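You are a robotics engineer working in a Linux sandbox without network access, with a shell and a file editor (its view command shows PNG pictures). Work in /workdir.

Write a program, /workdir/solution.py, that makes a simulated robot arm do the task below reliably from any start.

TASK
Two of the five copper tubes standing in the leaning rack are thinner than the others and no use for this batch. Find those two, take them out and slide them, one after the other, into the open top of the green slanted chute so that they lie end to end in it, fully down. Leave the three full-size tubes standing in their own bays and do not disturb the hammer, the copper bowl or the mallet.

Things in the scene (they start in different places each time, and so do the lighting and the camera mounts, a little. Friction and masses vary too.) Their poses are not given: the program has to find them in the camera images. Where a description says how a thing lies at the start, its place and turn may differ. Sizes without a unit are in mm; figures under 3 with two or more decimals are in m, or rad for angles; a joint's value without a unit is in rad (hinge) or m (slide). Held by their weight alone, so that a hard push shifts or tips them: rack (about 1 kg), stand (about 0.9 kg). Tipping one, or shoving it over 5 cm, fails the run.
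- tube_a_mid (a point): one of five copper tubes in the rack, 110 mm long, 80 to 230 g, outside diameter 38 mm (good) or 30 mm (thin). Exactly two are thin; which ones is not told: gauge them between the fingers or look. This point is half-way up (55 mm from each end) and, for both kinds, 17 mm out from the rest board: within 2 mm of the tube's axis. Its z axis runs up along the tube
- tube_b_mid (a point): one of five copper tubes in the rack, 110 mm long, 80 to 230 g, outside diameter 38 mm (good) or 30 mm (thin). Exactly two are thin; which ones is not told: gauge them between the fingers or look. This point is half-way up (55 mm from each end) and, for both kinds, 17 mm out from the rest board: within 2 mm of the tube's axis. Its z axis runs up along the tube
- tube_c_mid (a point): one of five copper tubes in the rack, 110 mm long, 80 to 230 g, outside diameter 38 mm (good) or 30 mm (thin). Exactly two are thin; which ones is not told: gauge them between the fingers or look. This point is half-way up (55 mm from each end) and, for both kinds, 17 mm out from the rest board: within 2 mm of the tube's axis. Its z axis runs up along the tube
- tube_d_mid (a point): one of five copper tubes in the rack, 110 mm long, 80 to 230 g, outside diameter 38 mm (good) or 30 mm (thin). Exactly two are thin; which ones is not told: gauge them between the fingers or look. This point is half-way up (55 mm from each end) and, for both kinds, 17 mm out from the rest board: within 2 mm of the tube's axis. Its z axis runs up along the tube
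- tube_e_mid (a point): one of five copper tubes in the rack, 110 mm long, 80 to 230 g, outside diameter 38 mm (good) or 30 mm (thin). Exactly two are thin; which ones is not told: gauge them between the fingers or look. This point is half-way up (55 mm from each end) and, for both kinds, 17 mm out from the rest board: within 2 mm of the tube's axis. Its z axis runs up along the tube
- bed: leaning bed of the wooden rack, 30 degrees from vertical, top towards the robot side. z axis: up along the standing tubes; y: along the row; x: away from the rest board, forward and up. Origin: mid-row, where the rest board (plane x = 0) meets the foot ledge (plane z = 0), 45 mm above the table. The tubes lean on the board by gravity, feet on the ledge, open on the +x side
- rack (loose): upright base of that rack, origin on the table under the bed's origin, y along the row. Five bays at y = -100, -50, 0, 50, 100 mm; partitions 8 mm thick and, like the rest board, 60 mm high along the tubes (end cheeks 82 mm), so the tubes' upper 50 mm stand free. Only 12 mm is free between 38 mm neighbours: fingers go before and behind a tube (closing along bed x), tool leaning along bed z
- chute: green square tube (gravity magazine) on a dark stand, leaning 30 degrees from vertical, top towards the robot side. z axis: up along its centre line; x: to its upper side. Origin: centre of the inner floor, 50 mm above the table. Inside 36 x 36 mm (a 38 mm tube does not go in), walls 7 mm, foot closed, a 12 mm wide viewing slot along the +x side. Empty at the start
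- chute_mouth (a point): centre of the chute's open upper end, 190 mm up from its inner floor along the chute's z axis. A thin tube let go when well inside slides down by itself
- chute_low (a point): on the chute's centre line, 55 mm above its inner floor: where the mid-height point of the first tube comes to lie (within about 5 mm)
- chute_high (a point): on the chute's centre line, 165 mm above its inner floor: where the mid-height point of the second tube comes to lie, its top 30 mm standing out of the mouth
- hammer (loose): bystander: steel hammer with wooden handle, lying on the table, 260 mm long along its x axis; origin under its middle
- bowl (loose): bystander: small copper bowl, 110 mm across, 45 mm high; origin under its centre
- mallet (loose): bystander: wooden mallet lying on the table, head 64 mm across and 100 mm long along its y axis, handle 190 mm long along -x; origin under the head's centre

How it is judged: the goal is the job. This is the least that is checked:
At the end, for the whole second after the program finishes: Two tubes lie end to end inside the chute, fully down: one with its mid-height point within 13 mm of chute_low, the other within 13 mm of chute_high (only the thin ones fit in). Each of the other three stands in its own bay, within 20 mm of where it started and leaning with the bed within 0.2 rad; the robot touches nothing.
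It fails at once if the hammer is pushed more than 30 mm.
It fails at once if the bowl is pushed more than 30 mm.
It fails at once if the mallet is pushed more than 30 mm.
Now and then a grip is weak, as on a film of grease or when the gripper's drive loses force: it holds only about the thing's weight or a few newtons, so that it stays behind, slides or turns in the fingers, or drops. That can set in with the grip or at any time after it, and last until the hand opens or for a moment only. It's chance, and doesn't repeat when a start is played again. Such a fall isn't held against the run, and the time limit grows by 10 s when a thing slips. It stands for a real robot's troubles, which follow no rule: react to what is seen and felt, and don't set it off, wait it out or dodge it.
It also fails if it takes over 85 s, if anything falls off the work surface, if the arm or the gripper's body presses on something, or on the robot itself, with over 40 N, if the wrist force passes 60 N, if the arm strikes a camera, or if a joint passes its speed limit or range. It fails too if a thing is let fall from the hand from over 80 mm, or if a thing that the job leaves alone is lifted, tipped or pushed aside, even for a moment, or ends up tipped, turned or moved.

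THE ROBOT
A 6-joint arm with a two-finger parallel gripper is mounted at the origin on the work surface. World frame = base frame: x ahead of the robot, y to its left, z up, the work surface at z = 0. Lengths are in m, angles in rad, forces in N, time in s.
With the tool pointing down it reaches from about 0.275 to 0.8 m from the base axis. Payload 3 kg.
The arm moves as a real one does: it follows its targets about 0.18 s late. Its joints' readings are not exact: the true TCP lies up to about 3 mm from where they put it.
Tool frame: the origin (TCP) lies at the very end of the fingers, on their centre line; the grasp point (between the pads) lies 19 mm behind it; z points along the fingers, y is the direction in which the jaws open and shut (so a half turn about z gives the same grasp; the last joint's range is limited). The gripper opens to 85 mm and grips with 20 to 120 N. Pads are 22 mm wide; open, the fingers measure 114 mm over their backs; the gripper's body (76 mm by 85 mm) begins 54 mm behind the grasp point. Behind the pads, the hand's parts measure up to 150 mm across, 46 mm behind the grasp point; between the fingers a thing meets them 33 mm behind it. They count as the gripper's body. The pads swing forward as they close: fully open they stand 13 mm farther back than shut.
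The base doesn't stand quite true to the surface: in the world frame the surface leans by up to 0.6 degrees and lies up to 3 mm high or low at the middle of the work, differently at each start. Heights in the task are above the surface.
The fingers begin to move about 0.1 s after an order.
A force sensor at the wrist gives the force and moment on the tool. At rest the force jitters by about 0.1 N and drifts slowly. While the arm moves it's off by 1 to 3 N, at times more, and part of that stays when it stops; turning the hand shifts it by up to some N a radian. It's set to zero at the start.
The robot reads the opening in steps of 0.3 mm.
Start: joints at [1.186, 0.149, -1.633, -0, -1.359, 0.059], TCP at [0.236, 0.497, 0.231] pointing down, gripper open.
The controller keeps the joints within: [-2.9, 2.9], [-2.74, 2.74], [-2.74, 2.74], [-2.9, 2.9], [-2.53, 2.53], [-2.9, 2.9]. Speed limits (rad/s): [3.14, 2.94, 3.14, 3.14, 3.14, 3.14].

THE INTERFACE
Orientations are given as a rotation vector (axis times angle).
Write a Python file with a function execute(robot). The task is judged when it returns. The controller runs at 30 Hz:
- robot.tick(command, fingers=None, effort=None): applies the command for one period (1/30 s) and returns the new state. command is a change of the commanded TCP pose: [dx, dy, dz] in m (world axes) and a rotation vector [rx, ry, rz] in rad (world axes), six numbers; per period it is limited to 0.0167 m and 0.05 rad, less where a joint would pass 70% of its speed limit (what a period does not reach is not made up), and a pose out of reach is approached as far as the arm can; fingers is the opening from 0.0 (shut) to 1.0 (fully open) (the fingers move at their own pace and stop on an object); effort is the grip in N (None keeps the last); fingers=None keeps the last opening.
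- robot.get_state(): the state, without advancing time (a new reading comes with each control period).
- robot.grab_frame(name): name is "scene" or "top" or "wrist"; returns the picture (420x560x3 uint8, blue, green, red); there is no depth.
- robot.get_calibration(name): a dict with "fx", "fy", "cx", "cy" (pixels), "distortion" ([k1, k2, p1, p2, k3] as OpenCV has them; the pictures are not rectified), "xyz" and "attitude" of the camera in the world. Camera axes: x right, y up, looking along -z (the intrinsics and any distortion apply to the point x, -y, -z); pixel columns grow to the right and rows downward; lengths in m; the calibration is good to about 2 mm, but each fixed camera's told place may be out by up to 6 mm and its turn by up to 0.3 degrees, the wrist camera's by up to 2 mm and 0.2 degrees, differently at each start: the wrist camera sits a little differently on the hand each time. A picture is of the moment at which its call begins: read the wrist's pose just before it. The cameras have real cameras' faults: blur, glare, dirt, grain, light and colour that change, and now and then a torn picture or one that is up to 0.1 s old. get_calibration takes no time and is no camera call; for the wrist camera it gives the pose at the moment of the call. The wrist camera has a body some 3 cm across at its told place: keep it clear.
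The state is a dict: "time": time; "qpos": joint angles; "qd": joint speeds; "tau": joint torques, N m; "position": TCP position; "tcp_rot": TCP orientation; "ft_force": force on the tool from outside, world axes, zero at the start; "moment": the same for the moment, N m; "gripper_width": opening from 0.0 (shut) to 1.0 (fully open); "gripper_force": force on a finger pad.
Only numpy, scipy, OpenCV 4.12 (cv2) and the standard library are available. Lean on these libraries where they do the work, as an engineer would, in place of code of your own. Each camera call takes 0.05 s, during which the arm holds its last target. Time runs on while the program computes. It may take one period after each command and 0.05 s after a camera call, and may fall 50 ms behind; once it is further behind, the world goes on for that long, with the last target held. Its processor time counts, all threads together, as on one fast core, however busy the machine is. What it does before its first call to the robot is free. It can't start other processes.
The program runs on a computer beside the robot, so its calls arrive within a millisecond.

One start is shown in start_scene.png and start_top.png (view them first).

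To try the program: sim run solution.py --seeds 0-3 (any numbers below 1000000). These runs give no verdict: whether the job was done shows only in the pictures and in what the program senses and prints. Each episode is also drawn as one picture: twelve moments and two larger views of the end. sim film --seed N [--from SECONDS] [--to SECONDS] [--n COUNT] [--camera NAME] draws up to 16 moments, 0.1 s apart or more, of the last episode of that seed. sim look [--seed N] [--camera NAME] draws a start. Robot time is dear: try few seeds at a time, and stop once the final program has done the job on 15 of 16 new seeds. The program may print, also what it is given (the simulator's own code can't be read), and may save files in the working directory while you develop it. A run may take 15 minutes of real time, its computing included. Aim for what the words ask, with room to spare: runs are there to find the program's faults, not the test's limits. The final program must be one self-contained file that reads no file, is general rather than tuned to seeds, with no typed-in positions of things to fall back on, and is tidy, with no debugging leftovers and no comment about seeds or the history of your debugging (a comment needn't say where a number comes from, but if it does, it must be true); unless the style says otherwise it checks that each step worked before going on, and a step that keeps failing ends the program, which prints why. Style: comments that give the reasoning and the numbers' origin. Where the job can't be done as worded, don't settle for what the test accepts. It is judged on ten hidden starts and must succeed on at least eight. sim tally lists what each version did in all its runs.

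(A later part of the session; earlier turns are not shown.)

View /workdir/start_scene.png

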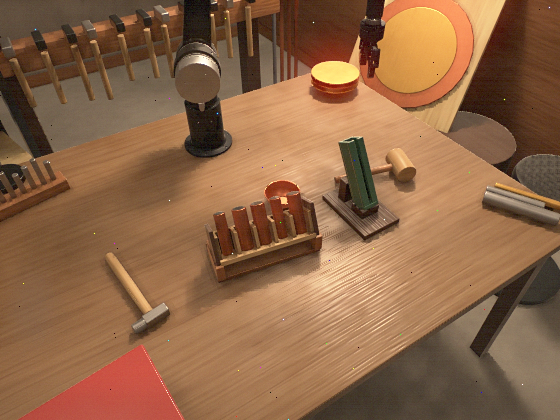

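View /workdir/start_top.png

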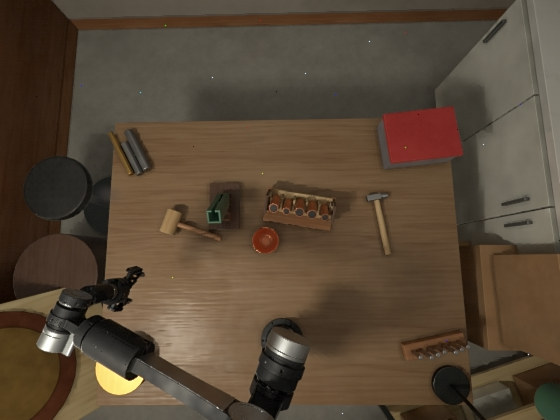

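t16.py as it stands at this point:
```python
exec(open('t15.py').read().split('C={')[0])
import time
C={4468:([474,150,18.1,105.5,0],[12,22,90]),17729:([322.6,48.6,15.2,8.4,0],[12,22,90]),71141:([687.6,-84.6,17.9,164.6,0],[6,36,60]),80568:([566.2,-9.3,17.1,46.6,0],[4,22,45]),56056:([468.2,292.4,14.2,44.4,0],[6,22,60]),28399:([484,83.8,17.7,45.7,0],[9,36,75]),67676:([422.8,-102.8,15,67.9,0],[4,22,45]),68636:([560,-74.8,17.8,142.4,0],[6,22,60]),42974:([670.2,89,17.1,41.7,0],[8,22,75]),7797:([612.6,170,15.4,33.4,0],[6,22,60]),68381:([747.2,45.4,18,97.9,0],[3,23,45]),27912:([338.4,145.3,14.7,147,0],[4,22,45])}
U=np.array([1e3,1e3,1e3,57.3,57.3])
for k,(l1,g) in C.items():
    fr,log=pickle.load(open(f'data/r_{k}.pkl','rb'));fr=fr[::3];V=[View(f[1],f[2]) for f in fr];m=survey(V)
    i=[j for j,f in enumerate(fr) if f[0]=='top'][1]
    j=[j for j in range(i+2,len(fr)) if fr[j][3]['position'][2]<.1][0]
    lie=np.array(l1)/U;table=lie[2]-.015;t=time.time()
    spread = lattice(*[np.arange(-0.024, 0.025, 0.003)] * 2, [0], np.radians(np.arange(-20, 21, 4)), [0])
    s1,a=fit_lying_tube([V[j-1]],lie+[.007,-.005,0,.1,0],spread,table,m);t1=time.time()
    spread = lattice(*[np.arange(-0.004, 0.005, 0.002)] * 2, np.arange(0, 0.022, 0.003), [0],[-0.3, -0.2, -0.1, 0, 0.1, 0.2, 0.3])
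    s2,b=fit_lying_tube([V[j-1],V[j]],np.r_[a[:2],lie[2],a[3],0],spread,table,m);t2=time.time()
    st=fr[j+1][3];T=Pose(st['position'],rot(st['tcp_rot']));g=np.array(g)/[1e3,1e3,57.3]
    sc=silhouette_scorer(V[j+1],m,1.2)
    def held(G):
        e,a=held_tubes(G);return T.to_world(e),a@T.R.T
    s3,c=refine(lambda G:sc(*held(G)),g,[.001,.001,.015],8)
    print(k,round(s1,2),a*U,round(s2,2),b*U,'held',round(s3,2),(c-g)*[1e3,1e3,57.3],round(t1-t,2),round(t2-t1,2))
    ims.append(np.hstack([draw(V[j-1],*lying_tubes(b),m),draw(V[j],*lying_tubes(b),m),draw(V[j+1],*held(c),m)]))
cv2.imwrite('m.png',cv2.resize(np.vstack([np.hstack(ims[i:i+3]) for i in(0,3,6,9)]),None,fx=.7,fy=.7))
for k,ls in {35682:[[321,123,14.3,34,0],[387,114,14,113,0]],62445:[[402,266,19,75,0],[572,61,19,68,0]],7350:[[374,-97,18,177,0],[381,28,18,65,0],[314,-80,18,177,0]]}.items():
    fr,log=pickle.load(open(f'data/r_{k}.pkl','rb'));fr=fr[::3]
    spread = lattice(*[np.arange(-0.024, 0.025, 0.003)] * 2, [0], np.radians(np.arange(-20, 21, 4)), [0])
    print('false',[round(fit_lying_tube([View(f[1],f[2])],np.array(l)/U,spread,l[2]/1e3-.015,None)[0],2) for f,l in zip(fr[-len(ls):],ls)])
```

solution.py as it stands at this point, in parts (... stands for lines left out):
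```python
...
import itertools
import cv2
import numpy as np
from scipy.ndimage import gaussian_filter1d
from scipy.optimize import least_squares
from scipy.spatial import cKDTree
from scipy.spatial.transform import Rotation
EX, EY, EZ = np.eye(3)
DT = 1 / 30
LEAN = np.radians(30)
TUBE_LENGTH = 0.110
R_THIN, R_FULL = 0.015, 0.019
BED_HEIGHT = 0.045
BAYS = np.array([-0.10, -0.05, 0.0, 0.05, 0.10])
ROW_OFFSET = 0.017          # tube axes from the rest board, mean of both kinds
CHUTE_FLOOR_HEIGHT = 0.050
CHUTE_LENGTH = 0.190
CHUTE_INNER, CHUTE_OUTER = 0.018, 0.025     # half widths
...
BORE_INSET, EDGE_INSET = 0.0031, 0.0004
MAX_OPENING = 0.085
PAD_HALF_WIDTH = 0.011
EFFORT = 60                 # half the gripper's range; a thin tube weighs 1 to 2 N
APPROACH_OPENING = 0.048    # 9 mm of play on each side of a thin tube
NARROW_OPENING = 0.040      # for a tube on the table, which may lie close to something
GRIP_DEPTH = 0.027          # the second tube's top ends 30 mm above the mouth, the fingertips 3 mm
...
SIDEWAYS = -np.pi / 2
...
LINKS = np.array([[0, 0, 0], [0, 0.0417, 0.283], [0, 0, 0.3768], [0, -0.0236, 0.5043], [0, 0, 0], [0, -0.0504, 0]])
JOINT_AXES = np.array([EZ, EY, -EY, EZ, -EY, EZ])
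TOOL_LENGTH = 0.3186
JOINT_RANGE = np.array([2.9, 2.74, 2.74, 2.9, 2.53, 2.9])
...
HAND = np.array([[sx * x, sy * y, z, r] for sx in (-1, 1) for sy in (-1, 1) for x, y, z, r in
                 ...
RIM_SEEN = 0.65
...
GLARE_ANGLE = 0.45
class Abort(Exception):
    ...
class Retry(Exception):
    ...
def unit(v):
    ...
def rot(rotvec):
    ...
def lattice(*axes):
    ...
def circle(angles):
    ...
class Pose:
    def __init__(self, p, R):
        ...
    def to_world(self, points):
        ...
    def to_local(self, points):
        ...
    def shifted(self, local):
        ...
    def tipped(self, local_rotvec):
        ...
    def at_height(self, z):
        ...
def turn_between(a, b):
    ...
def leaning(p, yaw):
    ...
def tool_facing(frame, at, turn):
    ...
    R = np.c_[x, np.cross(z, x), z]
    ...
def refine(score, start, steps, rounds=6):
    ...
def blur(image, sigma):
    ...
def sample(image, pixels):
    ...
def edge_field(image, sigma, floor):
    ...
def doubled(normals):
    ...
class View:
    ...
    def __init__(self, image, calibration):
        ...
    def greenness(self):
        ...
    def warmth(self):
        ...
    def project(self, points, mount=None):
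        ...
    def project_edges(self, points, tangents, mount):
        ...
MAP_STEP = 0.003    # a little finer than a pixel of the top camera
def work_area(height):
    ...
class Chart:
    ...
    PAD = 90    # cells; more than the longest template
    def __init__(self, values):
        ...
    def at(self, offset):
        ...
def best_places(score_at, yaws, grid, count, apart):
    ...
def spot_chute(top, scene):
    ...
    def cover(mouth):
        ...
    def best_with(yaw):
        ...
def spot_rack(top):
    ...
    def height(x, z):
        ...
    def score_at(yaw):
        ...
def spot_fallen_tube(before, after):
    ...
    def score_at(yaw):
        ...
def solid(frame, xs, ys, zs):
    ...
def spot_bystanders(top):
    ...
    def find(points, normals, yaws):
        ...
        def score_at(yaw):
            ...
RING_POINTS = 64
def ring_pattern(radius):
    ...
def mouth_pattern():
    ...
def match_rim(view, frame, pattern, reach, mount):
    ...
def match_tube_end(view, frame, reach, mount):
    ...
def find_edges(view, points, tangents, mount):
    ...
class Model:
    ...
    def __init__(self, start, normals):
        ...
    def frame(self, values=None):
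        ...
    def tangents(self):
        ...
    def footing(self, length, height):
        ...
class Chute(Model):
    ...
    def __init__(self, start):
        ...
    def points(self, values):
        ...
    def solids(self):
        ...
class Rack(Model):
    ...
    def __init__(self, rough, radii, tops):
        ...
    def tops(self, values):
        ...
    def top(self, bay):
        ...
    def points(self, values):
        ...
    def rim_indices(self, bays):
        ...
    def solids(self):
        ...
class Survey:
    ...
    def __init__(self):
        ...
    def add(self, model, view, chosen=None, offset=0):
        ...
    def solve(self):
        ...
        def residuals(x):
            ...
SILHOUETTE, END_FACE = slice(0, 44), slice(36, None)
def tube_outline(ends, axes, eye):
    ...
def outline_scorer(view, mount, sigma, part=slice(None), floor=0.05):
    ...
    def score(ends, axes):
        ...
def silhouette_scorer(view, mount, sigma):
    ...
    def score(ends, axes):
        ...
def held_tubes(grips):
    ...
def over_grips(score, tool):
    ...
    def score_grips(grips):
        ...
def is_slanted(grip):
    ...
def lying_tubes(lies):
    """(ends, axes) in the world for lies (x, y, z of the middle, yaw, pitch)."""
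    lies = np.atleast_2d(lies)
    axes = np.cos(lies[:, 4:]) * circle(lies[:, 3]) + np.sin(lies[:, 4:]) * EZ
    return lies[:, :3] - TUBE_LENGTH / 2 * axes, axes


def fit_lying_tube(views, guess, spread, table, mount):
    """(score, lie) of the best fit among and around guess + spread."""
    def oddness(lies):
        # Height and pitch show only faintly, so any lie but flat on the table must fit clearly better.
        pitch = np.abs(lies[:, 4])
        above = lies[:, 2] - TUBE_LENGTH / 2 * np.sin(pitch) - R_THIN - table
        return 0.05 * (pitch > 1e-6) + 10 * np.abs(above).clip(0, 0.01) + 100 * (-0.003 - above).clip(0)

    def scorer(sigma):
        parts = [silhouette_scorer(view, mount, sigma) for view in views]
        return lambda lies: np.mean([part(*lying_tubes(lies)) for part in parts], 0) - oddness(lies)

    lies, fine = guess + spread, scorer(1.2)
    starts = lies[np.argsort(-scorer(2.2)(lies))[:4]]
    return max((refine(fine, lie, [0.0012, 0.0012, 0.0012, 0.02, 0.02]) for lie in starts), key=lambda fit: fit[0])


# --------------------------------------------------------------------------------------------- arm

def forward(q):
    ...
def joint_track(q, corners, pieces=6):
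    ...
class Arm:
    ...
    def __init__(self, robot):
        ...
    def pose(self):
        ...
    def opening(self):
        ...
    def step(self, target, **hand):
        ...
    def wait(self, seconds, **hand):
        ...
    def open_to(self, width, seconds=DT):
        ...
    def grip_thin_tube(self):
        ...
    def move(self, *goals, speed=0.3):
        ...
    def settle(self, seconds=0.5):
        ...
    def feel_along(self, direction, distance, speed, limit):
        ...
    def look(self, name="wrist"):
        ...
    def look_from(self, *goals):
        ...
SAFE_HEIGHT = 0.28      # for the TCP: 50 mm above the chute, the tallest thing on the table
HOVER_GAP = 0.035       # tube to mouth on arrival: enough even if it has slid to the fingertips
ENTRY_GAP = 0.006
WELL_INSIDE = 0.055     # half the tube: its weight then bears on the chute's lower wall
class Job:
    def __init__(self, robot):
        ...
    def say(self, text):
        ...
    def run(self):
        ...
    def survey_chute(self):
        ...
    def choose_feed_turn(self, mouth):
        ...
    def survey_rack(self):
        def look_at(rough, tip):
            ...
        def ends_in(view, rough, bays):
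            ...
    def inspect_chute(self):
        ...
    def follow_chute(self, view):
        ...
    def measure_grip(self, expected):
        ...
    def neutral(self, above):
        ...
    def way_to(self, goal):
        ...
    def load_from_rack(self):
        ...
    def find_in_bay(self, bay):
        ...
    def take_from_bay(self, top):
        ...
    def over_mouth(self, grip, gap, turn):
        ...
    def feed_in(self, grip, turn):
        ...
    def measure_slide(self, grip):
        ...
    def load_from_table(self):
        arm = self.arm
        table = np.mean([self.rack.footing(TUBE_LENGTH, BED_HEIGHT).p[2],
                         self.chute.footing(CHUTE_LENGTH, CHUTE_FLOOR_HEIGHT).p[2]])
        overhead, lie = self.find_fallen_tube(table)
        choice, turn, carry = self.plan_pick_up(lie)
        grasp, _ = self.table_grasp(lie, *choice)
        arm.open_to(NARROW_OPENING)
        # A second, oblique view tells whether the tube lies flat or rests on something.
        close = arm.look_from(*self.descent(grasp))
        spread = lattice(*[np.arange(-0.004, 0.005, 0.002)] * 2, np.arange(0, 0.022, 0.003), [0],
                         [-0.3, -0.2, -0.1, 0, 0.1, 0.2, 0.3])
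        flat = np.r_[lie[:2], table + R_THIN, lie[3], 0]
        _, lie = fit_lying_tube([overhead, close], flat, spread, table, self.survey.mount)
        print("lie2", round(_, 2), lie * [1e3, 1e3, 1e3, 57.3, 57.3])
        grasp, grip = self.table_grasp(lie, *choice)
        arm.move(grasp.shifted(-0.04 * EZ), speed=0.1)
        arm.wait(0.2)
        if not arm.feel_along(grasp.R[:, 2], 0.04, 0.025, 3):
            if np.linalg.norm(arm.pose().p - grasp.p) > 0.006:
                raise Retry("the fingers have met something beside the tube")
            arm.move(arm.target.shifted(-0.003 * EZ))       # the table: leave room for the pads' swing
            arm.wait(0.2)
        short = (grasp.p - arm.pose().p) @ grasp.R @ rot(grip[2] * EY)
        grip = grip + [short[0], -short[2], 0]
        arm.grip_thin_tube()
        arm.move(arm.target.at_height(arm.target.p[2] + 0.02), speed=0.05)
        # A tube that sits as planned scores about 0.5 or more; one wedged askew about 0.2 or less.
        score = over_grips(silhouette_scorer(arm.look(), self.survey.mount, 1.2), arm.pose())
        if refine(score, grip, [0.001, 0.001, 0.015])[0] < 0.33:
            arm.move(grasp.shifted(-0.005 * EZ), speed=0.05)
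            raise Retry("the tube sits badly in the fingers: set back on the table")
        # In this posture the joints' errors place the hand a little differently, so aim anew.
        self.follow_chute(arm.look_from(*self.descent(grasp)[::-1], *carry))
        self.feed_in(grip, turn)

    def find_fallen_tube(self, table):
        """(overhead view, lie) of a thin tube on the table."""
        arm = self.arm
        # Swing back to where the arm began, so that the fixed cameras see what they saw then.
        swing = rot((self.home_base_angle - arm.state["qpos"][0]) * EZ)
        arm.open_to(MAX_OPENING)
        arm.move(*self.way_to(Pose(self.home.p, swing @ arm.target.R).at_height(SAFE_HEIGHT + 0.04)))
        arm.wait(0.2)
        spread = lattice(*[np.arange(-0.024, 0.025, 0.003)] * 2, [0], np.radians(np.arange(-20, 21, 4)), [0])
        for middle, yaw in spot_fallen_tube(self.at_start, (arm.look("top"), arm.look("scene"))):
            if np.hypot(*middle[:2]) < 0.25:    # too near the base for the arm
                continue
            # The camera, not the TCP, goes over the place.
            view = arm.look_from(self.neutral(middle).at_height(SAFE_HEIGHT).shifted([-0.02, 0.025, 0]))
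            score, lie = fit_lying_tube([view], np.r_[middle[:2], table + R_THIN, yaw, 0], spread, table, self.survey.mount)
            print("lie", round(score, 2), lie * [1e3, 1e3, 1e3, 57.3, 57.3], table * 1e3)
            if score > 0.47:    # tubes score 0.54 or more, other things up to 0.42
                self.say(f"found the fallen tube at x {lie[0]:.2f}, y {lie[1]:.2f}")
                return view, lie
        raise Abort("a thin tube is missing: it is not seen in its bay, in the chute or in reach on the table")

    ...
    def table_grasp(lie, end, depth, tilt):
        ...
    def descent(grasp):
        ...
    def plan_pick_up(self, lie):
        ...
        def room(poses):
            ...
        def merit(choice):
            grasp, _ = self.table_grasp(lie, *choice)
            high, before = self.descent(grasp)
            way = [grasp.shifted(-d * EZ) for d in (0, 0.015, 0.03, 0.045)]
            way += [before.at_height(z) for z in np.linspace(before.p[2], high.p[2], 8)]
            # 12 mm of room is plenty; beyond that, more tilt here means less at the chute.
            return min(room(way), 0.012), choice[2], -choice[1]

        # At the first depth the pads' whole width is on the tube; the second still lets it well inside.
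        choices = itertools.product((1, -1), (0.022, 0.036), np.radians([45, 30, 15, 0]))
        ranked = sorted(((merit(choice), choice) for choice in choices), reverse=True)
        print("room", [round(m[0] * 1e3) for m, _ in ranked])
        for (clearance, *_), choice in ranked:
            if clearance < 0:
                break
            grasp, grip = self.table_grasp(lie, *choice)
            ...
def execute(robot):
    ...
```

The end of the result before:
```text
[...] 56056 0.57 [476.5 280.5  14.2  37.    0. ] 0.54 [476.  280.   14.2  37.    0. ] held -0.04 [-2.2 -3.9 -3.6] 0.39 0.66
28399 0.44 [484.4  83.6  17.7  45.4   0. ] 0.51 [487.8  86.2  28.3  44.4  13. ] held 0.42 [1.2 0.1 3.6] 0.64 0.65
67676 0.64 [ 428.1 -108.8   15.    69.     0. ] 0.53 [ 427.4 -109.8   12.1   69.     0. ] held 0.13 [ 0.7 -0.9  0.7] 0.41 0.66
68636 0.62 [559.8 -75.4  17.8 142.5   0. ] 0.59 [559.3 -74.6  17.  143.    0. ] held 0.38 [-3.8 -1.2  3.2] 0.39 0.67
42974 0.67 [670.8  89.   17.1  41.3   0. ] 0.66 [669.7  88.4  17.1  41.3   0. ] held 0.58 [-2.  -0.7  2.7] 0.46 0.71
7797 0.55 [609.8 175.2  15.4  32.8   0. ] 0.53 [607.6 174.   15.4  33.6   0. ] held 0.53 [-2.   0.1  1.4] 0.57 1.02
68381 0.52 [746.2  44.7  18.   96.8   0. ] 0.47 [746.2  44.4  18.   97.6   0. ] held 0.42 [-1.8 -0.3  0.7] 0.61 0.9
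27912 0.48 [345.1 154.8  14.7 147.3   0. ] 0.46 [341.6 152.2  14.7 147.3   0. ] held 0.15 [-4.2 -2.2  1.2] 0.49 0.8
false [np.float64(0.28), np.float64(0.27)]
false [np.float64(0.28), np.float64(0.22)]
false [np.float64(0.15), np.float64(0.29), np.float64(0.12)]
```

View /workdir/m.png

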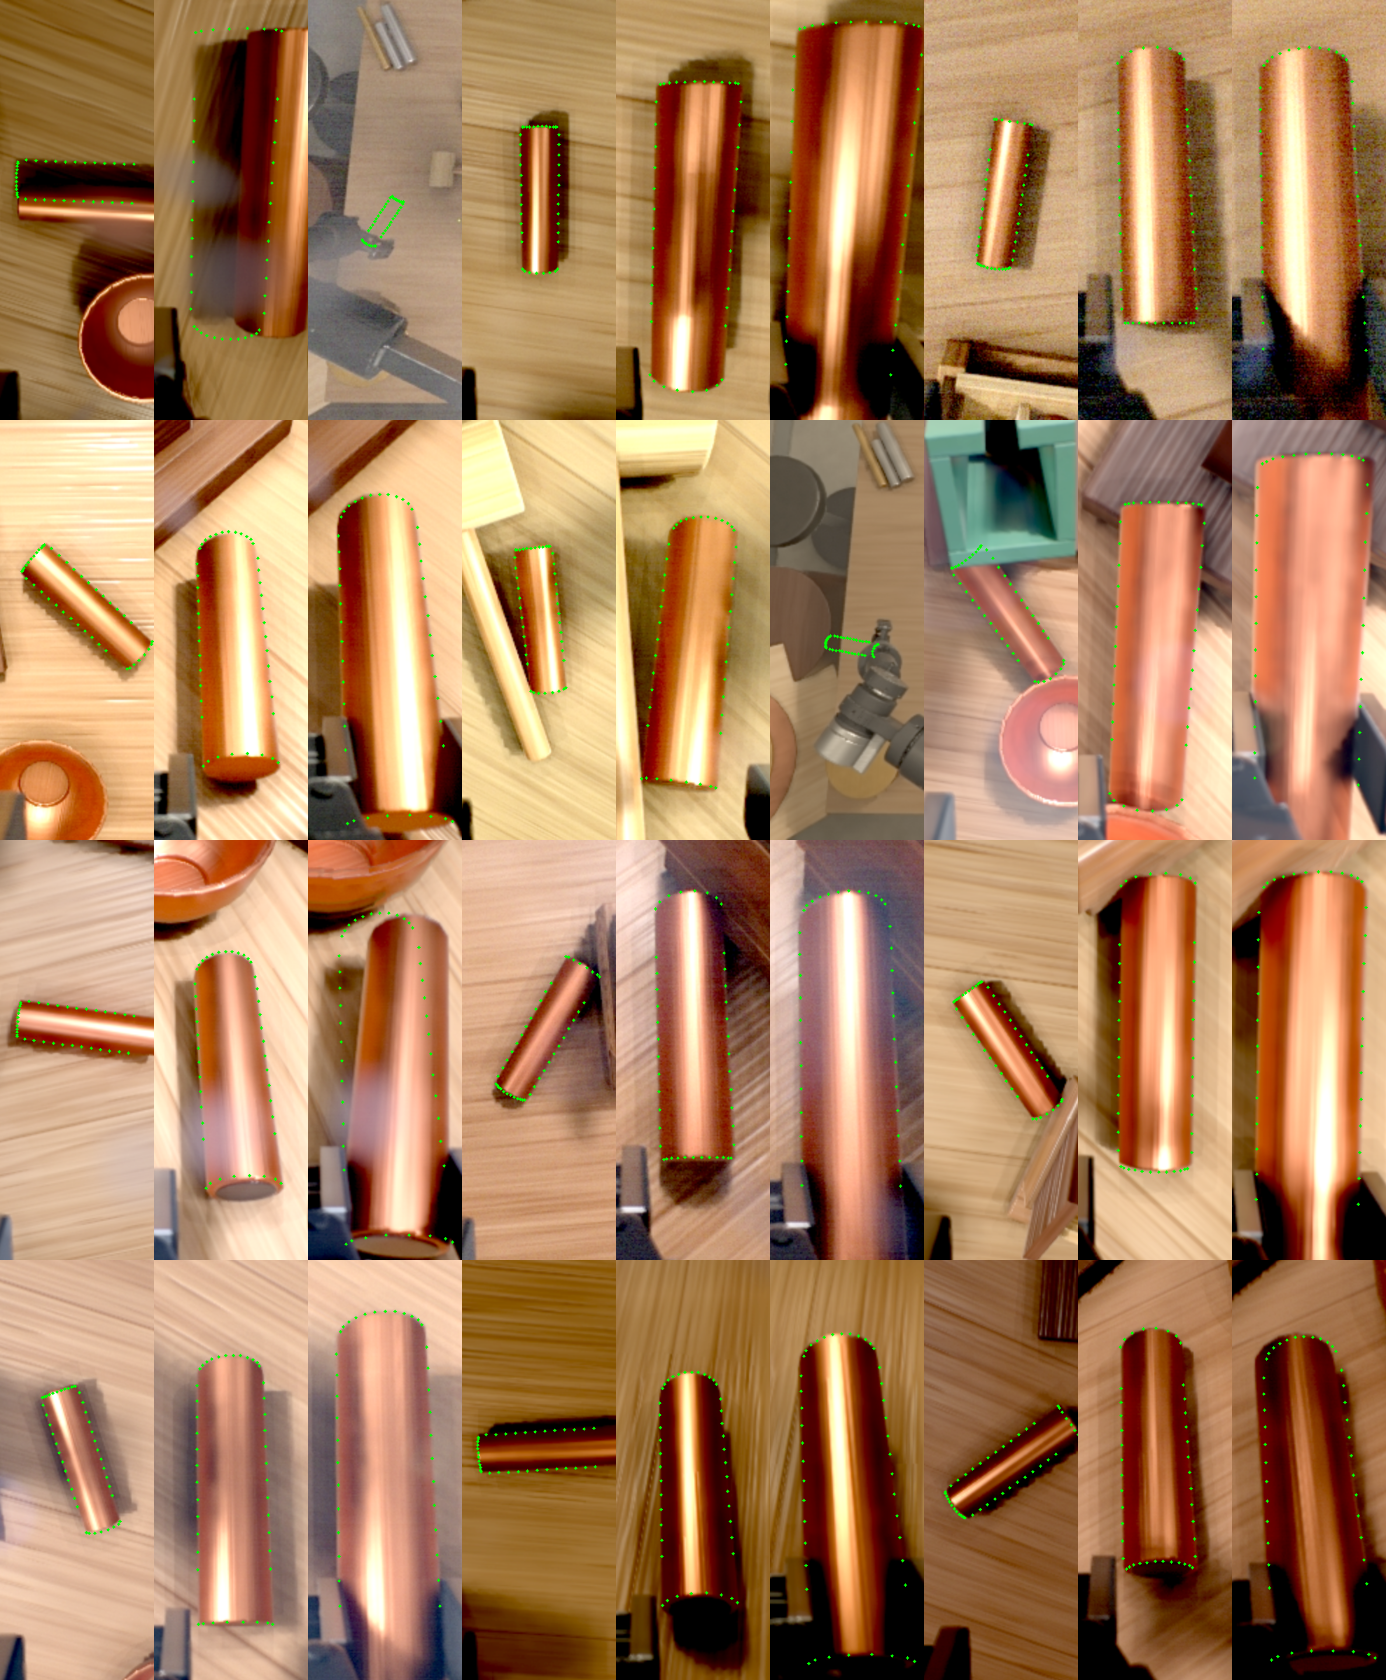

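```bash
cd /workdir; python3 - <<'E'
import re
s=open('/workdir/solution.py').read()
def rep(a,b):
    global s
    assert s.count(a)==1,(s.count(a),a)
    s=s.replace(a,b)
a=s.index("        choice, turn, carry = self.plan_pick_up(lie)");b=s.index("        grasp, grip = self.table_grasp(lie, *choice)\n        arm.move(grasp.shifted(-0.04")
s=s[:a]+'''        arm.open_to(NARROW_OPENING)
        for _ in range(2):
            choice, turn, carry = self.plan_pick_up(lie)
            high, before = self.descent(self.table_grasp(lie, *choice)[0])
            views, planned = [overhead, arm.look_from(high, before)], lie
            _, lie = fit_lying_tube(views, *other_lies(lie, table), table, self.survey.mount)
            if np.linalg.norm(lie[:2] - planned[:2]) < 0.008:
                break
            arm.move(high)      # it is not quite where it seemed from above: plan again
        else:
            raise Retry("the views of the fallen tube disagree")
'''+s[b:]
rep('''def fit_lying_tube(views, guess, spread, table, mount):
    """(score, lie) of the best fit among and around guess + spread."""
''','''def flat_lies(middle, yaw, table):
    """Lies flat on the table, around a rough place from the fixed cameras."""
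    near = np.arange(-0.024, 0.025, 0.003)
    return lattice(middle[0] + near, middle[1] + near, [table + R_THIN], yaw + np.radians(np.arange(-20, 21, 4)), [0])


def other_lies(lie, table):
    """What one view from above may have mistaken for this lie: the tube may be beside it (with
    its shadow there), have one end up on something, or be on the stand's 12 mm plate."""
    rests = [(TUBE_LENGTH / 2 * abs(np.sin(pitch)), pitch) for pitch in np.arange(-3, 4) * 0.1] + [(0.012, 0)]
    shifts = lattice([-0.003, 0, 0.003], np.arange(-0.024, 0.025, 0.003), [0]) @ rot(lie[3] * EZ).T
    return np.array([[*(lie[:2] + shift[:2]), table + R_THIN + up, lie[3], pitch]
                     for shift in shifts for up, pitch in rests])


def fit_lying_tube(views, lies, table, mount):
    """(score, lie) of the best fit among and around the given lies."""
''')
rep("fit_lying_tube(views, *other_lies(lie, table), table","fit_lying_tube(views, other_lies(lie, table), table")
rep("    lies, fine = guess + spread, scorer(1.2)\n","    fine = scorer(1.2)\n")
rep('''        spread = lattice(*[np.arange(-0.024, 0.025, 0.003)] * 2, [0], np.radians(np.arange(-20, 21, 4)), [0])
''','')
rep("fit_lying_tube([view], np.r_[middle[:2], table + R_THIN, yaw, 0], spread, table, self.survey.mount)","fit_lying_tube([view], flat_lies(middle, yaw, table), table, self.survey.mount)")
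rep("if score > 0.47:    # tubes score 0.54 or more, other things up to 0.42","if score > 0.37:    # tubes score about 0.45 or more, other things up to 0.3")
rep("scores about 0.5 or more; one wedged askew about 0.2 or less","scores about 0.4 or more, one wedged askew 0.15 or less")
rep("[0.001, 0.001, 0.015])[0] < 0.33","[0.001, 0.001, 0.015])[0] < 0.27")
s=re.sub(r'\n *print\("(lie|room|plan)[^\n]*','',s)
open('/workdir/solution.py','w').write(s)
t=open('t16.py').read()
t=t.replace("fit_lying_tube([V[j-1]],lie+[.007,-.005,0,.1,0],spread,table,m)","fit_lying_tube([V[j-1]],flat_lies(lie[:2]+[.007,-.005],lie[3]+.1,table),table,m)").replace("np.r_[a[:2],lie[2],a[3],0],spread,","other_lies(a,table),").split("for k,ls in")[0]
open('t16.py','w').write(t)
E
python3 t16.py; grep -n "print" solution.py; awk 'length>120{print FILENAME": "FNR}' solution.py; sed -n '/^SAFE_HEIGHT/,$p' solution.py
```

```text
4468 0.54 [483.6 150.2  18.1 105.5   0. ] 0.55 [466.7 144.2  18.1 105.2   0. ] held 0.02 [-1.7 -4.2  3.6] 0.47 0.56
17729 0.58 [320.7  47.9  15.2   8.2   0. ] 0.63 [320.7  47.5  15.2   8.2   0. ] held 0.54 [-1.3  0.   0.5] 0.39 0.76
71141 0.6 [687.4 -85.   17.9 164.6   0. ] 0.59 [687.2 -84.6  17.9 164.9   0. ] held 0.44 [-1.5 -1.3  1.2] 0.48 0.82
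80568 0.6 [566.2  -9.7  17.1  46.5   0. ] 0.53 [565.8 -10.1  16.3  46.9   0. ] held 0.47 [-3.3  0.2  1.3] 0.47 0.69
56056 0.57 [476.5 280.5  14.2  37.    0. ] 0.54 [476.1 280.   14.2  37.1   0. ] held -0.04 [-2.2 -3.9 -3.6] 0.47 0.76
28399 0.44 [484.4  83.6  17.7  45.4   0. ] 0.51 [487.7  85.8  28.4  44.6  13.2] held 0.42 [1.2 0.1 3.6] 0.49 0.69
67676 0.64 [ 428.1 -108.8   15.    69.     0. ] 0.53 [ 427.4 -109.8   12.1   69.     0. ] held 0.13 [ 0.7 -0.9  0.7] 0.54 0.73
68636 0.62 [559.8 -75.4  17.8 142.5   0. ] 0.59 [559.3 -74.6  17.3 142.9   0. ] held 0.38 [-3.8 -1.2  3.2] 0.48 0.82
42974 0.67 [670.8  89.   17.1  41.3   0. ] 0.66 [669.7  88.4  17.1  41.3   0. ] held 0.58 [-2.  -0.7  2.7] 0.46 0.84
7797 0.55 [609.8 175.2  15.4  32.8   0. ] 0.53 [607.6 174.   15.4  33.6   0. ] held 0.53 [-2.   0.1  1.4] 0.5 0.72
68381 0.52 [746.2  44.7  18.   96.8   0. ] 0.47 [746.2  44.4  18.   97.6   0. ] held 0.42 [-1.8 -0.3  0.7] 0.49 1.14
27912 0.48 [345.1 154.8  14.7 147.3   0. ] 0.46 [341.5 152.3  14.7 147.3   0. ] held 0.15 [-4.2 -2.2  1.2] 0.51 0.71
731:            print(f"weak grip of {self.state['gripper_force']:.0f} N: gripping again")
826:        print(f"{self.arm.state['time']:5.1f} s  {text}")
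1225:        print("stopped:", reason)
solution.py: 950
SAFE_HEIGHT = 0.28      # for the TCP: 50 mm above the chute, the tallest thing on the table
HOVER_GAP = 0.035       # tube to mouth on arrival: enough even if it has slid to the fingertips
ENTRY_GAP = 0.006
WELL_INSIDE = 0.055     # half the tube: its weight then bears on the chute's lower wall


class Job:
    def __init__(self, robot):
        self.arm = Arm(robot)
        self.home, self.home_base_angle = self.arm.target, self.arm.state["qpos"][0]
        self.survey = Survey()
        self.at_start = self.arm.look("top"), self.arm.look("scene")
        self.chute = self.feed_turn = self.rack = self.top_camera_error = self.obstacles = None
        self.bays_to_empty, self.bays_tried = [], set()

    def say(self, text):
        print(f"{self.arm.state['time']:5.1f} s  {text}")

    def run(self):
        self.survey_chute()
        self.survey_rack()
        for _ in range(7):      # two tubes, and five tries to spare
            try:
                if not self.load_from_rack():
                    self.load_from_table()
            except Retry as reason:
                self.say(reason)
                below_the_mouth = self.arm.target.p[2] < self.chute.frame().p[2] - 0.02
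                self.arm.open_to(max(NARROW_OPENING, self.arm.opening() + 0.01), 0.4)
                self.arm.move(self.arm.target.shifted(-0.07 * EZ))
                if below_the_mouth:     # then nothing has fallen into the chute or onto it
                    continue
            if self.inspect_chute():
                self.say("done: the second tube stands on the first")
                return
        raise Abort("the chute is not full after seven tries")

    # ---- finding things

    def survey_chute(self):
        arm, survey = self.arm, self.survey
        rough = spot_chute(*self.at_start)
        arm.move(arm.target.at_height(SAFE_HEIGHT + 0.02))
        self.feed_turn = self.choose_feed_turn(rough)
        seen = 0
        # The hand turns through half a turn and ends as it will feed the tubes in. The middle view
        # looks straight down the chute and the others obliquely, which gives the depth.
        for turned, at in ((np.pi, [0.01, 0, 0.06]), (np.pi / 2, [0.06, -0.02, 0.06]), (0, [0.01, 0, 0.05])):
            guess = self.chute.frame() if self.chute else rough
            view = arm.look_from(tool_facing(guess, at, self.feed_turn + turned))
            yaws, reach = ([0], 0.01) if self.chute else (np.radians(np.arange(-16, 17, 4)), 0.035)
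            score, mouth = max((match_rim(view, Pose(guess.p, rot(yaw * EZ) @ guess.R), mouth_pattern(), reach,
                                          survey.mount) for yaw in yaws), key=lambda match: match[0])
            if score > RIM_SEEN:
                self.chute = self.chute or Chute(mouth)
                survey.add(self.chute, view, offset=mouth.p - self.chute.frame().p)
                seen += 1
        if seen < 2:
            raise Abort("the wrist camera does not find the chute's mouth")

    def choose_feed_turn(self, mouth):
        """The hand's turn about the chute's axis: as at the rack, where the tube's weight bears on
        a pad and cannot swing it, unless that brings the last joint within 0.4 rad of its limit."""
        ahead = tool_facing(mouth, 0.06 * EZ, 0)
        for turn in np.arange(SIDEWAYS, 0, 0.2):
            track = joint_track(self.arm.state["qpos"], [self.arm.target, ahead, tool_facing(mouth, 0.06 * EZ, turn)])
            if track is not None and abs(track[-1, -1, 5]) < JOINT_RANGE[5] - 0.4:
                return turn
        raise Abort("the chute is out of the arm's reach")

    def survey_rack(self):
        def look_at(rough, tip):
            # From this far, and with the row across the picture, all five tubes are in view.
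            row = rough.shifted(ROW_OFFSET * EX).tipped(tip)
            return self.arm.look_from(tool_facing(row, [0.03, -0.025, 0.13], -0.3))

        def ends_in(view, rough, bays):
            matches = {bay: match_tube_end(view, rough.shifted([ROW_OFFSET, BAYS[bay], 0]), 0.02, self.survey.mount)
                       for bay in bays}
            return {bay: match for bay, match in matches.items() if match}

        # The top camera may take the partitions for tubes, so the wrist camera picks among its guesses.
        guesses = spot_rack(self.at_start[0])
        for _ in range(3):
            view, tried = look_at(guesses[0], [0, 0, 0]), []
            for guess in guesses:
                tried.append((guess, ends_in(view, guess, range(5))))
                if len(tried[-1][1]) == 5:
                    break
            rough, ends = max(tried, key=lambda attempt: len(attempt[1]))
            guesses.remove(rough)
            sightings = [(view, list(ends))]
            for tip in ([0, GLARE_ANGLE, 0], [GLARE_ANGLE, 0.1, 0], [-GLARE_ANGLE, 0.1, 0]):
                if 0 < len(ends) < 5:
                    view = look_at(rough, tip)
                    more = ends_in(view, rough, set(range(5)) - set(ends))
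                    ends.update(more)
                    sightings += [(view, list(more))] if more else []
            if sorted(radius for radius, _ in ends.values()) == [R_THIN] * 2 + [R_FULL] * 3:
                radii, frames = zip(*(ends[bay] for bay in range(5)))
                self.rack = Rack(rough, np.array(radii), [frame.p for frame in frames])
                for view, bays in sightings:
                    self.survey.add(self.rack, view, self.rack.rim_indices(bays))
                self.top_camera_error = (self.rack.frame().p - rough.p) * [1, 1, 0]
                self.bays_to_empty = np.flatnonzero(self.rack.radii == R_THIN).tolist()
                self.say(f"thin tubes in bays {self.bays_to_empty}, counted from 0 on the robot's right")
                return
        raise Abort("the wrist camera does not find a row of two thin and three full-size tubes")

    def inspect_chute(self):
        """True if a tube stands 30 mm out of the mouth, as it can only on top of another.
        Otherwise make sure that the mouth is free and where it is thought to be."""
        # A tube from the table may be upside down, and its other end shows only the outer circle.
        ring = ring_pattern(R_THIN)
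        either_end = ring, [half[RING_POINTS // 2:] for half in ring]
        found = False
        for at, tip in (([0.06, -0.02, 0.085], 0), ([0.01, 0, 0.085], 0), ([0.04, -0.02, 0.09], GLARE_ANGLE)):
            goal = tool_facing(self.chute.frame().tipped(tip * EY), at, self.feed_turn)
            view = self.arm.look_from(*self.way_to(goal))
            top = self.chute.frame().shifted([R_THIN - CHUTE_INNER, 0, 2 * TUBE_LENGTH - CHUTE_LENGTH])
            if max(match_rim(view, top, end, 0.005, self.survey.mount)[0] for end in either_end) > RIM_SEEN:
                if self.bays_to_empty:
                    raise Abort("the first tube has stuck in the chute's mouth")
                return True
            found = self.follow_chute(view) or found
            if found and self.bays_to_empty:    # with the rack done, glare may hide a second tube: look again
                break
        if not found:
            raise Abort("the chute is no longer where it was")
        return False

    def follow_chute(self, view):
        """Bring the chute's model up to date, as a push or a falling tube can slide its stand.
        Returns whether the mouth shows in the view."""
        old, mount = self.chute.frame(), self.survey.mount
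        score, mouth = match_rim(view, old, mouth_pattern(), 0.006, mount)
        if score > RIM_SEEN and np.linalg.norm(mouth.p - old.p) < 0.0018:   # views differ by up to 1.5 mm
            return True
        if score < 0.85:
            ahead = unit(old.R[:, 0] * [1, 1, 0])
            score, mouth = max((match_rim(view, Pose(old.p + shift * ahead, rot(yaw * EZ) @ old.R), mouth_pattern(), 0.02, mount)
                                for shift in (-0.02, 0, 0.02, 0.04) for yaw in np.radians([-8, -4, 0, 4, 8])),
                               key=lambda match: match[0])
        if score < 0.75:
            return False
        # It has slid on the table: along the line of sight, it is where it has its old height.
        sight = mouth.p - view.camera.p
        self.chute = Chute(Pose(mouth.p + sight * (old.p[2] - mouth.p[2]) / sight[2], mouth.R))
        self.chute.sigmas = Chute.sigmas * [1, 1, 0.05, 0.05, 0.05, 0.2]
        self.survey.add(self.chute, view)
        self.say(f"the chute's mouth has shifted by {np.linalg.norm(self.chute.frame().p - old.p) * 1000:.0f} mm")
        return True

    def measure_grip(self, expected):
        """How the tube sits in the fingers, by the wrist camera."""
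        view, tool = self.arm.look(), self.arm.pose()
        scorer = silhouette_scorer if is_slanted(expected) else outline_scorer
        coarse, fine = (over_grips(scorer(view, self.survey.mount, sigma), tool) for sigma in (2.5, 1.2))
        near_score, near = refine(fine, expected, [0.0007, 0.0007, 0.005])
        if near_score < 0.75:       # in good light an unmoved tube scores about 0.8
            grips = expected + lattice(np.arange(-0.008, 0.009, 0.002), np.arange(-0.026, 0.023, 0.002),
                                       np.radians(np.arange(-16, 17, 2)))
            score, grip = max((refine(fine, start, [0.001, 0.001, 0.015])
                               for start in grips[np.argsort(-coarse(grips))[:5]]), key=lambda fit: fit[0])
            if score > max(near_score + 0.13, 0.45):    # edges behind the tube gain up to about 0.1
                self.say(f"the tube has moved in the fingers: {grip[1] * 1000:.0f} mm deep, "
                         f"turned by {np.degrees(grip[2] - expected[2]):.0f} degrees")
                return grip
        # The picture and the expectation are each good to about a millimetre.
        return (expected + near) / 2 if near_score > 0.65 else expected

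    # ---- getting about

    def neutral(self, above):
        """The tool pointing down over a place, with the last joint in the middle of its range."""
        level = Pose([*above[:2], SAFE_HEIGHT + 0.06], np.eye(3))
        return tool_facing(level, np.zeros(3), np.arctan2(above[1], above[0]))

    def way_to(self, goal):
        """Waypoints to a goal that keep the empty hand above everything between the two places."""
        start = self.arm.target
        way = [goal]
        if np.linalg.norm(goal.p - start.p) > 0.13:     # shorter moves are above the rack or the chute
            way = [pose.at_height(SAFE_HEIGHT) for pose in (start, goal) if pose.p[2] < SAFE_HEIGHT - 0.03] + way
        if joint_track(self.arm.state["qpos"], [start, *way]) is None:      # unwind the wrist first
            way = [self.neutral(start.p), goal.at_height(max(goal.p[2], SAFE_HEIGHT)), goal]
        return way

    # ---- from the rack

    def load_from_rack(self):
        """Move the next thin tube from its bay to the chute. False if the rack holds none."""
        while self.bays_to_empty:
            top = self.find_in_bay(self.bays_to_empty[0])
            if top:
                grip = self.take_from_bay(top)
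                # Straight up past the neighbours' tops, so that a slipping tube would land in its
                # bay again; then to the mouth from the side.
                clear = self.arm.target.at_height(self.arm.target.p[2] + 0.15)
                hover, chute = self.over_mouth(grip, HOVER_GAP, self.feed_turn), self.chute.frame()
                beside = Pose(hover.p + chute.R @ [0, 0.07 * np.sign(chute.to_local(clear.p)[1]), 0.01], hover.R)
                self.arm.move(clear, beside, hover)
                self.bays_to_empty.pop(0)
                self.feed_in(grip, self.feed_turn)
                return True
            self.say(f"bay {self.bays_to_empty.pop(0)} is empty")
        return False

    def find_in_bay(self, bay):
        """The frame of the thin tube's top from close by, or None if the bay is empty."""
        rack, top = self.rack, self.rack.top(bay)
        untouched = bay not in self.bays_tried
        self.bays_tried.add(bay)
        self.arm.open_to(0.06)
        for at, tip in (([0, 0, 0.04], 0), ([0.03, -0.02, 0.07], GLARE_ANGLE)):
            view = self.arm.look_from(*self.way_to(tool_facing(top.tipped(tip * EY), at, SIDEWAYS)))
            score, seen = match_rim(view, top, ring_pattern(R_THIN), 0.015, self.survey.mount)
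            if score > RIM_SEEN:
                if np.linalg.norm(seen.p - top.p) > 0.004:  # it has fallen back into its bay askew
                    return seen
                self.survey.add(rack, view, rack.rim_indices([bay]), seen.p - top.p)
                return rack.top(bay)
        return top if untouched else None   # hidden by glare, it is still where the survey saw it

    def take_from_bay(self, top):
        """Grip the tube and lift it a little, while its bay would still catch it. Returns the grip."""
        arm = self.arm
        grasp = tool_facing(top, -GRIP_DEPTH * EZ, SIDEWAYS)
        down, expected = grasp.R[:, 2], np.array([0, GRIP_DEPTH - 0.001, 0])    # the pads end 1 mm short of the TCP
        arm.open_to(APPROACH_OPENING)
        arm.move(grasp.shifted(-0.04 * EZ))
        arm.wait(0.1)
        if not arm.feel_along(down, 0.04, 0.045, 5):
            raise Retry("the fingers have met something above the bay")
        arm.grip_thin_tube()
        arm.move(grasp.shifted([0, -0.004, -0.02]), speed=0.05)     # 4 mm off the rest board, not to rub it
        grip = self.measure_grip(expected)
        if grip[1] < expected[1] - 0.006:
            arm.move(grasp.shifted([0, 0, grip[1] - expected[1] - 0.002]), speed=0.05)
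            raise Retry("the tube slides in the fingers: set back in its bay")
        return grip

    # ---- into the chute

    def over_mouth(self, grip, gap, turn):
        """The tool pose that holds the tube on the chute's axis, `gap` before the mouth."""
        (end,), (axis,) = held_tubes(grip)
        tip = tool_facing(self.chute.frame(), np.zeros(3), turn).shifted(-gap * EZ)
        R = tip.R @ rot(-grip[2] * EY)
        return Pose(tip.p - R @ (end + TUBE_LENGTH * axis), R)

    def feed_in(self, grip, turn):
        """From the hover pose, put the tube into the chute and let go."""
        arm = self.arm
        # If it catches on the rim, try around: in steps of the clearance, and first along the
        # pads, which do not centre the tube in that direction.
        for x, y in ((0, 0), (1, 0), (-1, 0), (0, 1), (0, -1), (2, 0), (-2, 0)):
            grip, chute = self.measure_grip(grip), self.chute.frame()
            down, entry = -chute.R[:, 2], self.over_mouth(grip, ENTRY_GAP, turn)
            entry = Pose(entry.p + (CHUTE_INNER - R_THIN) * chute.R @ rot(turn * EZ) @ [x, y, 0], entry.R)
            arm.move(entry, speed=0.08)
            arm.settle(0.2)
            # Stop 4 mm before the fingers would meet the rim, and 2 mm before a tube already inside.
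            free = TUBE_LENGTH - grip[1] - PAD_HALF_WIDTH * abs(np.sin(grip[2]))
            depth = min(free - 0.004, CHUTE_LENGTH - TUBE_LENGTH - 0.002)
            # Slowly past the rim: a push of some 5 N along the chute was seen to slide the stand.
            if arm.feel_along(down, ENTRY_GAP + 0.006, 0.015, 2.5):
                arm.feel_along(down, depth - 0.006, 0.06, 3.5)
            slide = self.measure_slide(grip)
            inside = (arm.pose().p - entry.p) @ down - ENTRY_GAP - slide
            if inside > WELL_INSIDE:
                arm.open_to(APPROACH_OPENING, 0.5)
                self.say(f"let go of the tube {inside * 1000:.0f} mm inside the chute")
                arm.move(Pose(arm.target.p - 0.06 * down, arm.target.R))
                return
            self.say(f"the tube has caught {inside * 1000:.0f} mm past the mouth")
            grip = grip + [0, slide, 0]
            hover = self.over_mouth(grip, HOVER_GAP, turn)
            arm.move(hover, speed=0.15)
            # A tube in line with the fingers hides the mouth from the camera unless it steps aside.
            self.follow_chute(arm.look_from(hover if is_slanted(grip) else hover.shifted(-0.045 * EX)))
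        raise Abort("the tube does not go into the chute")

    def measure_slide(self, grip):
        """How far the tube's held end has come up between the fingers; 0 unless that is plain to see.
        In a weak grip the rim can push the tube back with hardly any force at the wrist."""
        score = over_grips(outline_scorer(self.arm.look(), self.survey.mount, 1.5, END_FACE), self.arm.pose())
        slides = np.arange(-0.024, 0.04, 0.001)
        scores = score(grip + lattice([-0.001, 0, 0.001], slides, [0])).reshape(3, -1).max(0)
        unmoved = scores[np.abs(slides) < 0.006].max()
        return slides[scores.argmax()] if scores.max() > max(unmoved + 0.2, 0.5) else 0.0

    # ---- from the table

    def load_from_table(self):
        arm = self.arm
        table = np.mean([self.rack.footing(TUBE_LENGTH, BED_HEIGHT).p[2],
                         self.chute.footing(CHUTE_LENGTH, CHUTE_FLOOR_HEIGHT).p[2]])
        overhead, lie = self.find_fallen_tube(table)
        arm.open_to(NARROW_OPENING)
        for _ in range(2):
            choice, turn, carry = self.plan_pick_up(lie)
            high, before = self.descent(self.table_grasp(lie, *choice)[0])
            views, planned = [overhead, arm.look_from(high, before)], lie
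            _, lie = fit_lying_tube(views, other_lies(lie, table), table, self.survey.mount)
            if np.linalg.norm(lie[:2] - planned[:2]) < 0.008:
                break
            arm.move(high)      # it is not quite where it seemed from above: plan again
        else:
            raise Retry("the views of the fallen tube disagree")
        grasp, grip = self.table_grasp(lie, *choice)
        arm.move(grasp.shifted(-0.04 * EZ), speed=0.1)
        arm.wait(0.2)
        if not arm.feel_along(grasp.R[:, 2], 0.04, 0.025, 3):
            if np.linalg.norm(arm.pose().p - grasp.p) > 0.006:
                raise Retry("the fingers have met something beside the tube")
            arm.move(arm.target.shifted(-0.003 * EZ))       # the table: leave room for the pads' swing
            arm.wait(0.2)
        short = (grasp.p - arm.pose().p) @ grasp.R @ rot(grip[2] * EY)
        grip = grip + [short[0], -short[2], 0]
        arm.grip_thin_tube()
        arm.move(arm.target.at_height(arm.target.p[2] + 0.02), speed=0.05)
        # A tube that sits as planned scores about 0.4 or more, one wedged askew 0.15 or less.
        score = over_grips(silhouette_scorer(arm.look(), self.survey.mount, 1.2), arm.pose())
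        if refine(score, grip, [0.001, 0.001, 0.015])[0] < 0.27:
            arm.move(grasp.shifted(-0.005 * EZ), speed=0.05)
            raise Retry("the tube sits badly in the fingers: set back on the table")
        # In this posture the joints' errors place the hand a little differently, so aim anew.
        self.follow_chute(arm.look_from(*self.descent(grasp)[::-1], *carry))
        self.feed_in(grip, turn)

    def find_fallen_tube(self, table):
        """(overhead view, lie) of a thin tube on the table."""
        arm = self.arm
        # Swing back to where the arm began, so that the fixed cameras see what they saw then.
        swing = rot((self.home_base_angle - arm.state["qpos"][0]) * EZ)
        arm.open_to(MAX_OPENING)
        arm.move(*self.way_to(Pose(self.home.p, swing @ arm.target.R).at_height(SAFE_HEIGHT + 0.04)))
        arm.wait(0.2)
        for middle, yaw in spot_fallen_tube(self.at_start, (arm.look("top"), arm.look("scene"))):
            if np.hypot(*middle[:2]) < 0.25:    # too near the base for the arm
                continue
            # The camera, not the TCP, goes over the place.
            view = arm.look_from(self.neutral(middle).at_height(SAFE_HEIGHT).shifted([-0.02, 0.025, 0]))
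            score, lie = fit_lying_tube([view], flat_lies(middle, yaw, table), table, self.survey.mount)
            if score > 0.37:    # tubes score about 0.45 or more, other things up to 0.3
                self.say(f"found the fallen tube at x {lie[0]:.2f}, y {lie[1]:.2f}")
                return view, lie
        raise Abort("a thin tube is missing: it is not seen in its bay, in the chute or in reach on the table")

    @staticmethod
    def table_grasp(lie, end, depth, tilt):
        """(tool pose, grip) for a lying tube: `depth` from one end (+1 or -1), the hand tilted out
        over that end so that the tube points ahead of the fingers and can be fed in from above."""
        (_,), (axis,) = lying_tubes(lie)
        axis = end * axis
        up = unit(EZ - axis[2] * axis)
        # The pads' lower corners stay 3 mm above the table.
        grip = np.array([R_THIN - PAD_HALF_WIDTH * np.sin(tilt) - 0.003, depth, np.pi / 2 - tilt])
        R = np.c_[up, np.cross(axis, up), axis] @ rot(-grip[2] * EY)
        return Pose(lie[:3] - TUBE_LENGTH / 2 * axis - R @ held_tubes(grip)[0][0], R), grip

    @staticmethod
    def descent(grasp):
        """Waypoints from the safe height to 60 mm before a grasp on the table."""
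        before = grasp.shifted(-0.06 * EZ)
        return [before.at_height(SAFE_HEIGHT), before]

    def plan_pick_up(self, lie):
        """(choice of grasp, turn at the chute, waypoints to the chute) with room for the hand, in reach."""
        if self.obstacles is None:
            # The top camera is out by about as much here as it was at the rack.
            bystanders = spot_bystanders(self.at_start[0]) + self.top_camera_error
            shoulder = solid(Pose(np.zeros(3), np.eye(3)), (0, 0.1), (-0.1, 0.1), (0, 0.38))    # the robot's own
            self.obstacles = cKDTree(np.concatenate(
                [bystanders, *self.rack.solids(), *self.chute.solids(), shoulder]))

        def room(poses):
            centres = np.array([pose.to_world(HAND[:, :3]) for pose in poses])
            return np.min(self.obstacles.query(centres, distance_upper_bound=0.08)[0] - HAND[:, 3])

        def merit(choice):
            grasp, _ = self.table_grasp(lie, *choice)
            high, before = self.descent(grasp)
            way = [grasp.shifted(-d * EZ) for d in (0, 0.015, 0.03, 0.045)]
            way += [before.at_height(z) for z in np.linspace(before.p[2], high.p[2], 8)]
            # 12 mm of room is plenty; beyond that, more tilt here means less at the chute.
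            return min(room(way), 0.012), choice[2], -choice[1]

        # At the first depth the pads' whole width is on the tube; the second still lets it well inside.
        choices = itertools.product((1, -1), (0.022, 0.036), np.radians([45, 30, 15, 0]))
        ranked = sorted(((merit(choice), choice) for choice in choices), reverse=True)
        for (clearance, *_), choice in ranked:
            if clearance < 0:
                break
            grasp, grip = self.table_grasp(lie, *choice)
            high, before = self.descent(grasp)
            there = joint_track(self.arm.state["qpos"], [self.arm.target, high, before, grasp])
            if there is None:
                continue
            # At turn 0 the tube's slant in the hand cancels most of the chute's lean.
            for turn, unwind in itertools.product(np.radians([0, 30, -30, 60, -60]), (False, True)):
                hover, inside = (self.over_mouth(grip, gap, turn) for gap in (HOVER_GAP, -0.08))
                # The tube swings down as the hand turns, so the hand rises first.
                carry = [self.neutral(high.p) if unwind else high.at_height(SAFE_HEIGHT + 0.05),
                         hover.at_height(hover.p[2] + 0.05), hover]
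                if room([hover]) > 0.01 and joint_track(there[0, -1], [high, *carry, inside]) is not None:
                    return choice, turn, carry
        raise Abort("the fallen tube lies where the hand cannot take it without touching something else")


def execute(robot):
    try:
        Job(robot).run()
    except Abort as reason:
        print("stopped:", reason)
```

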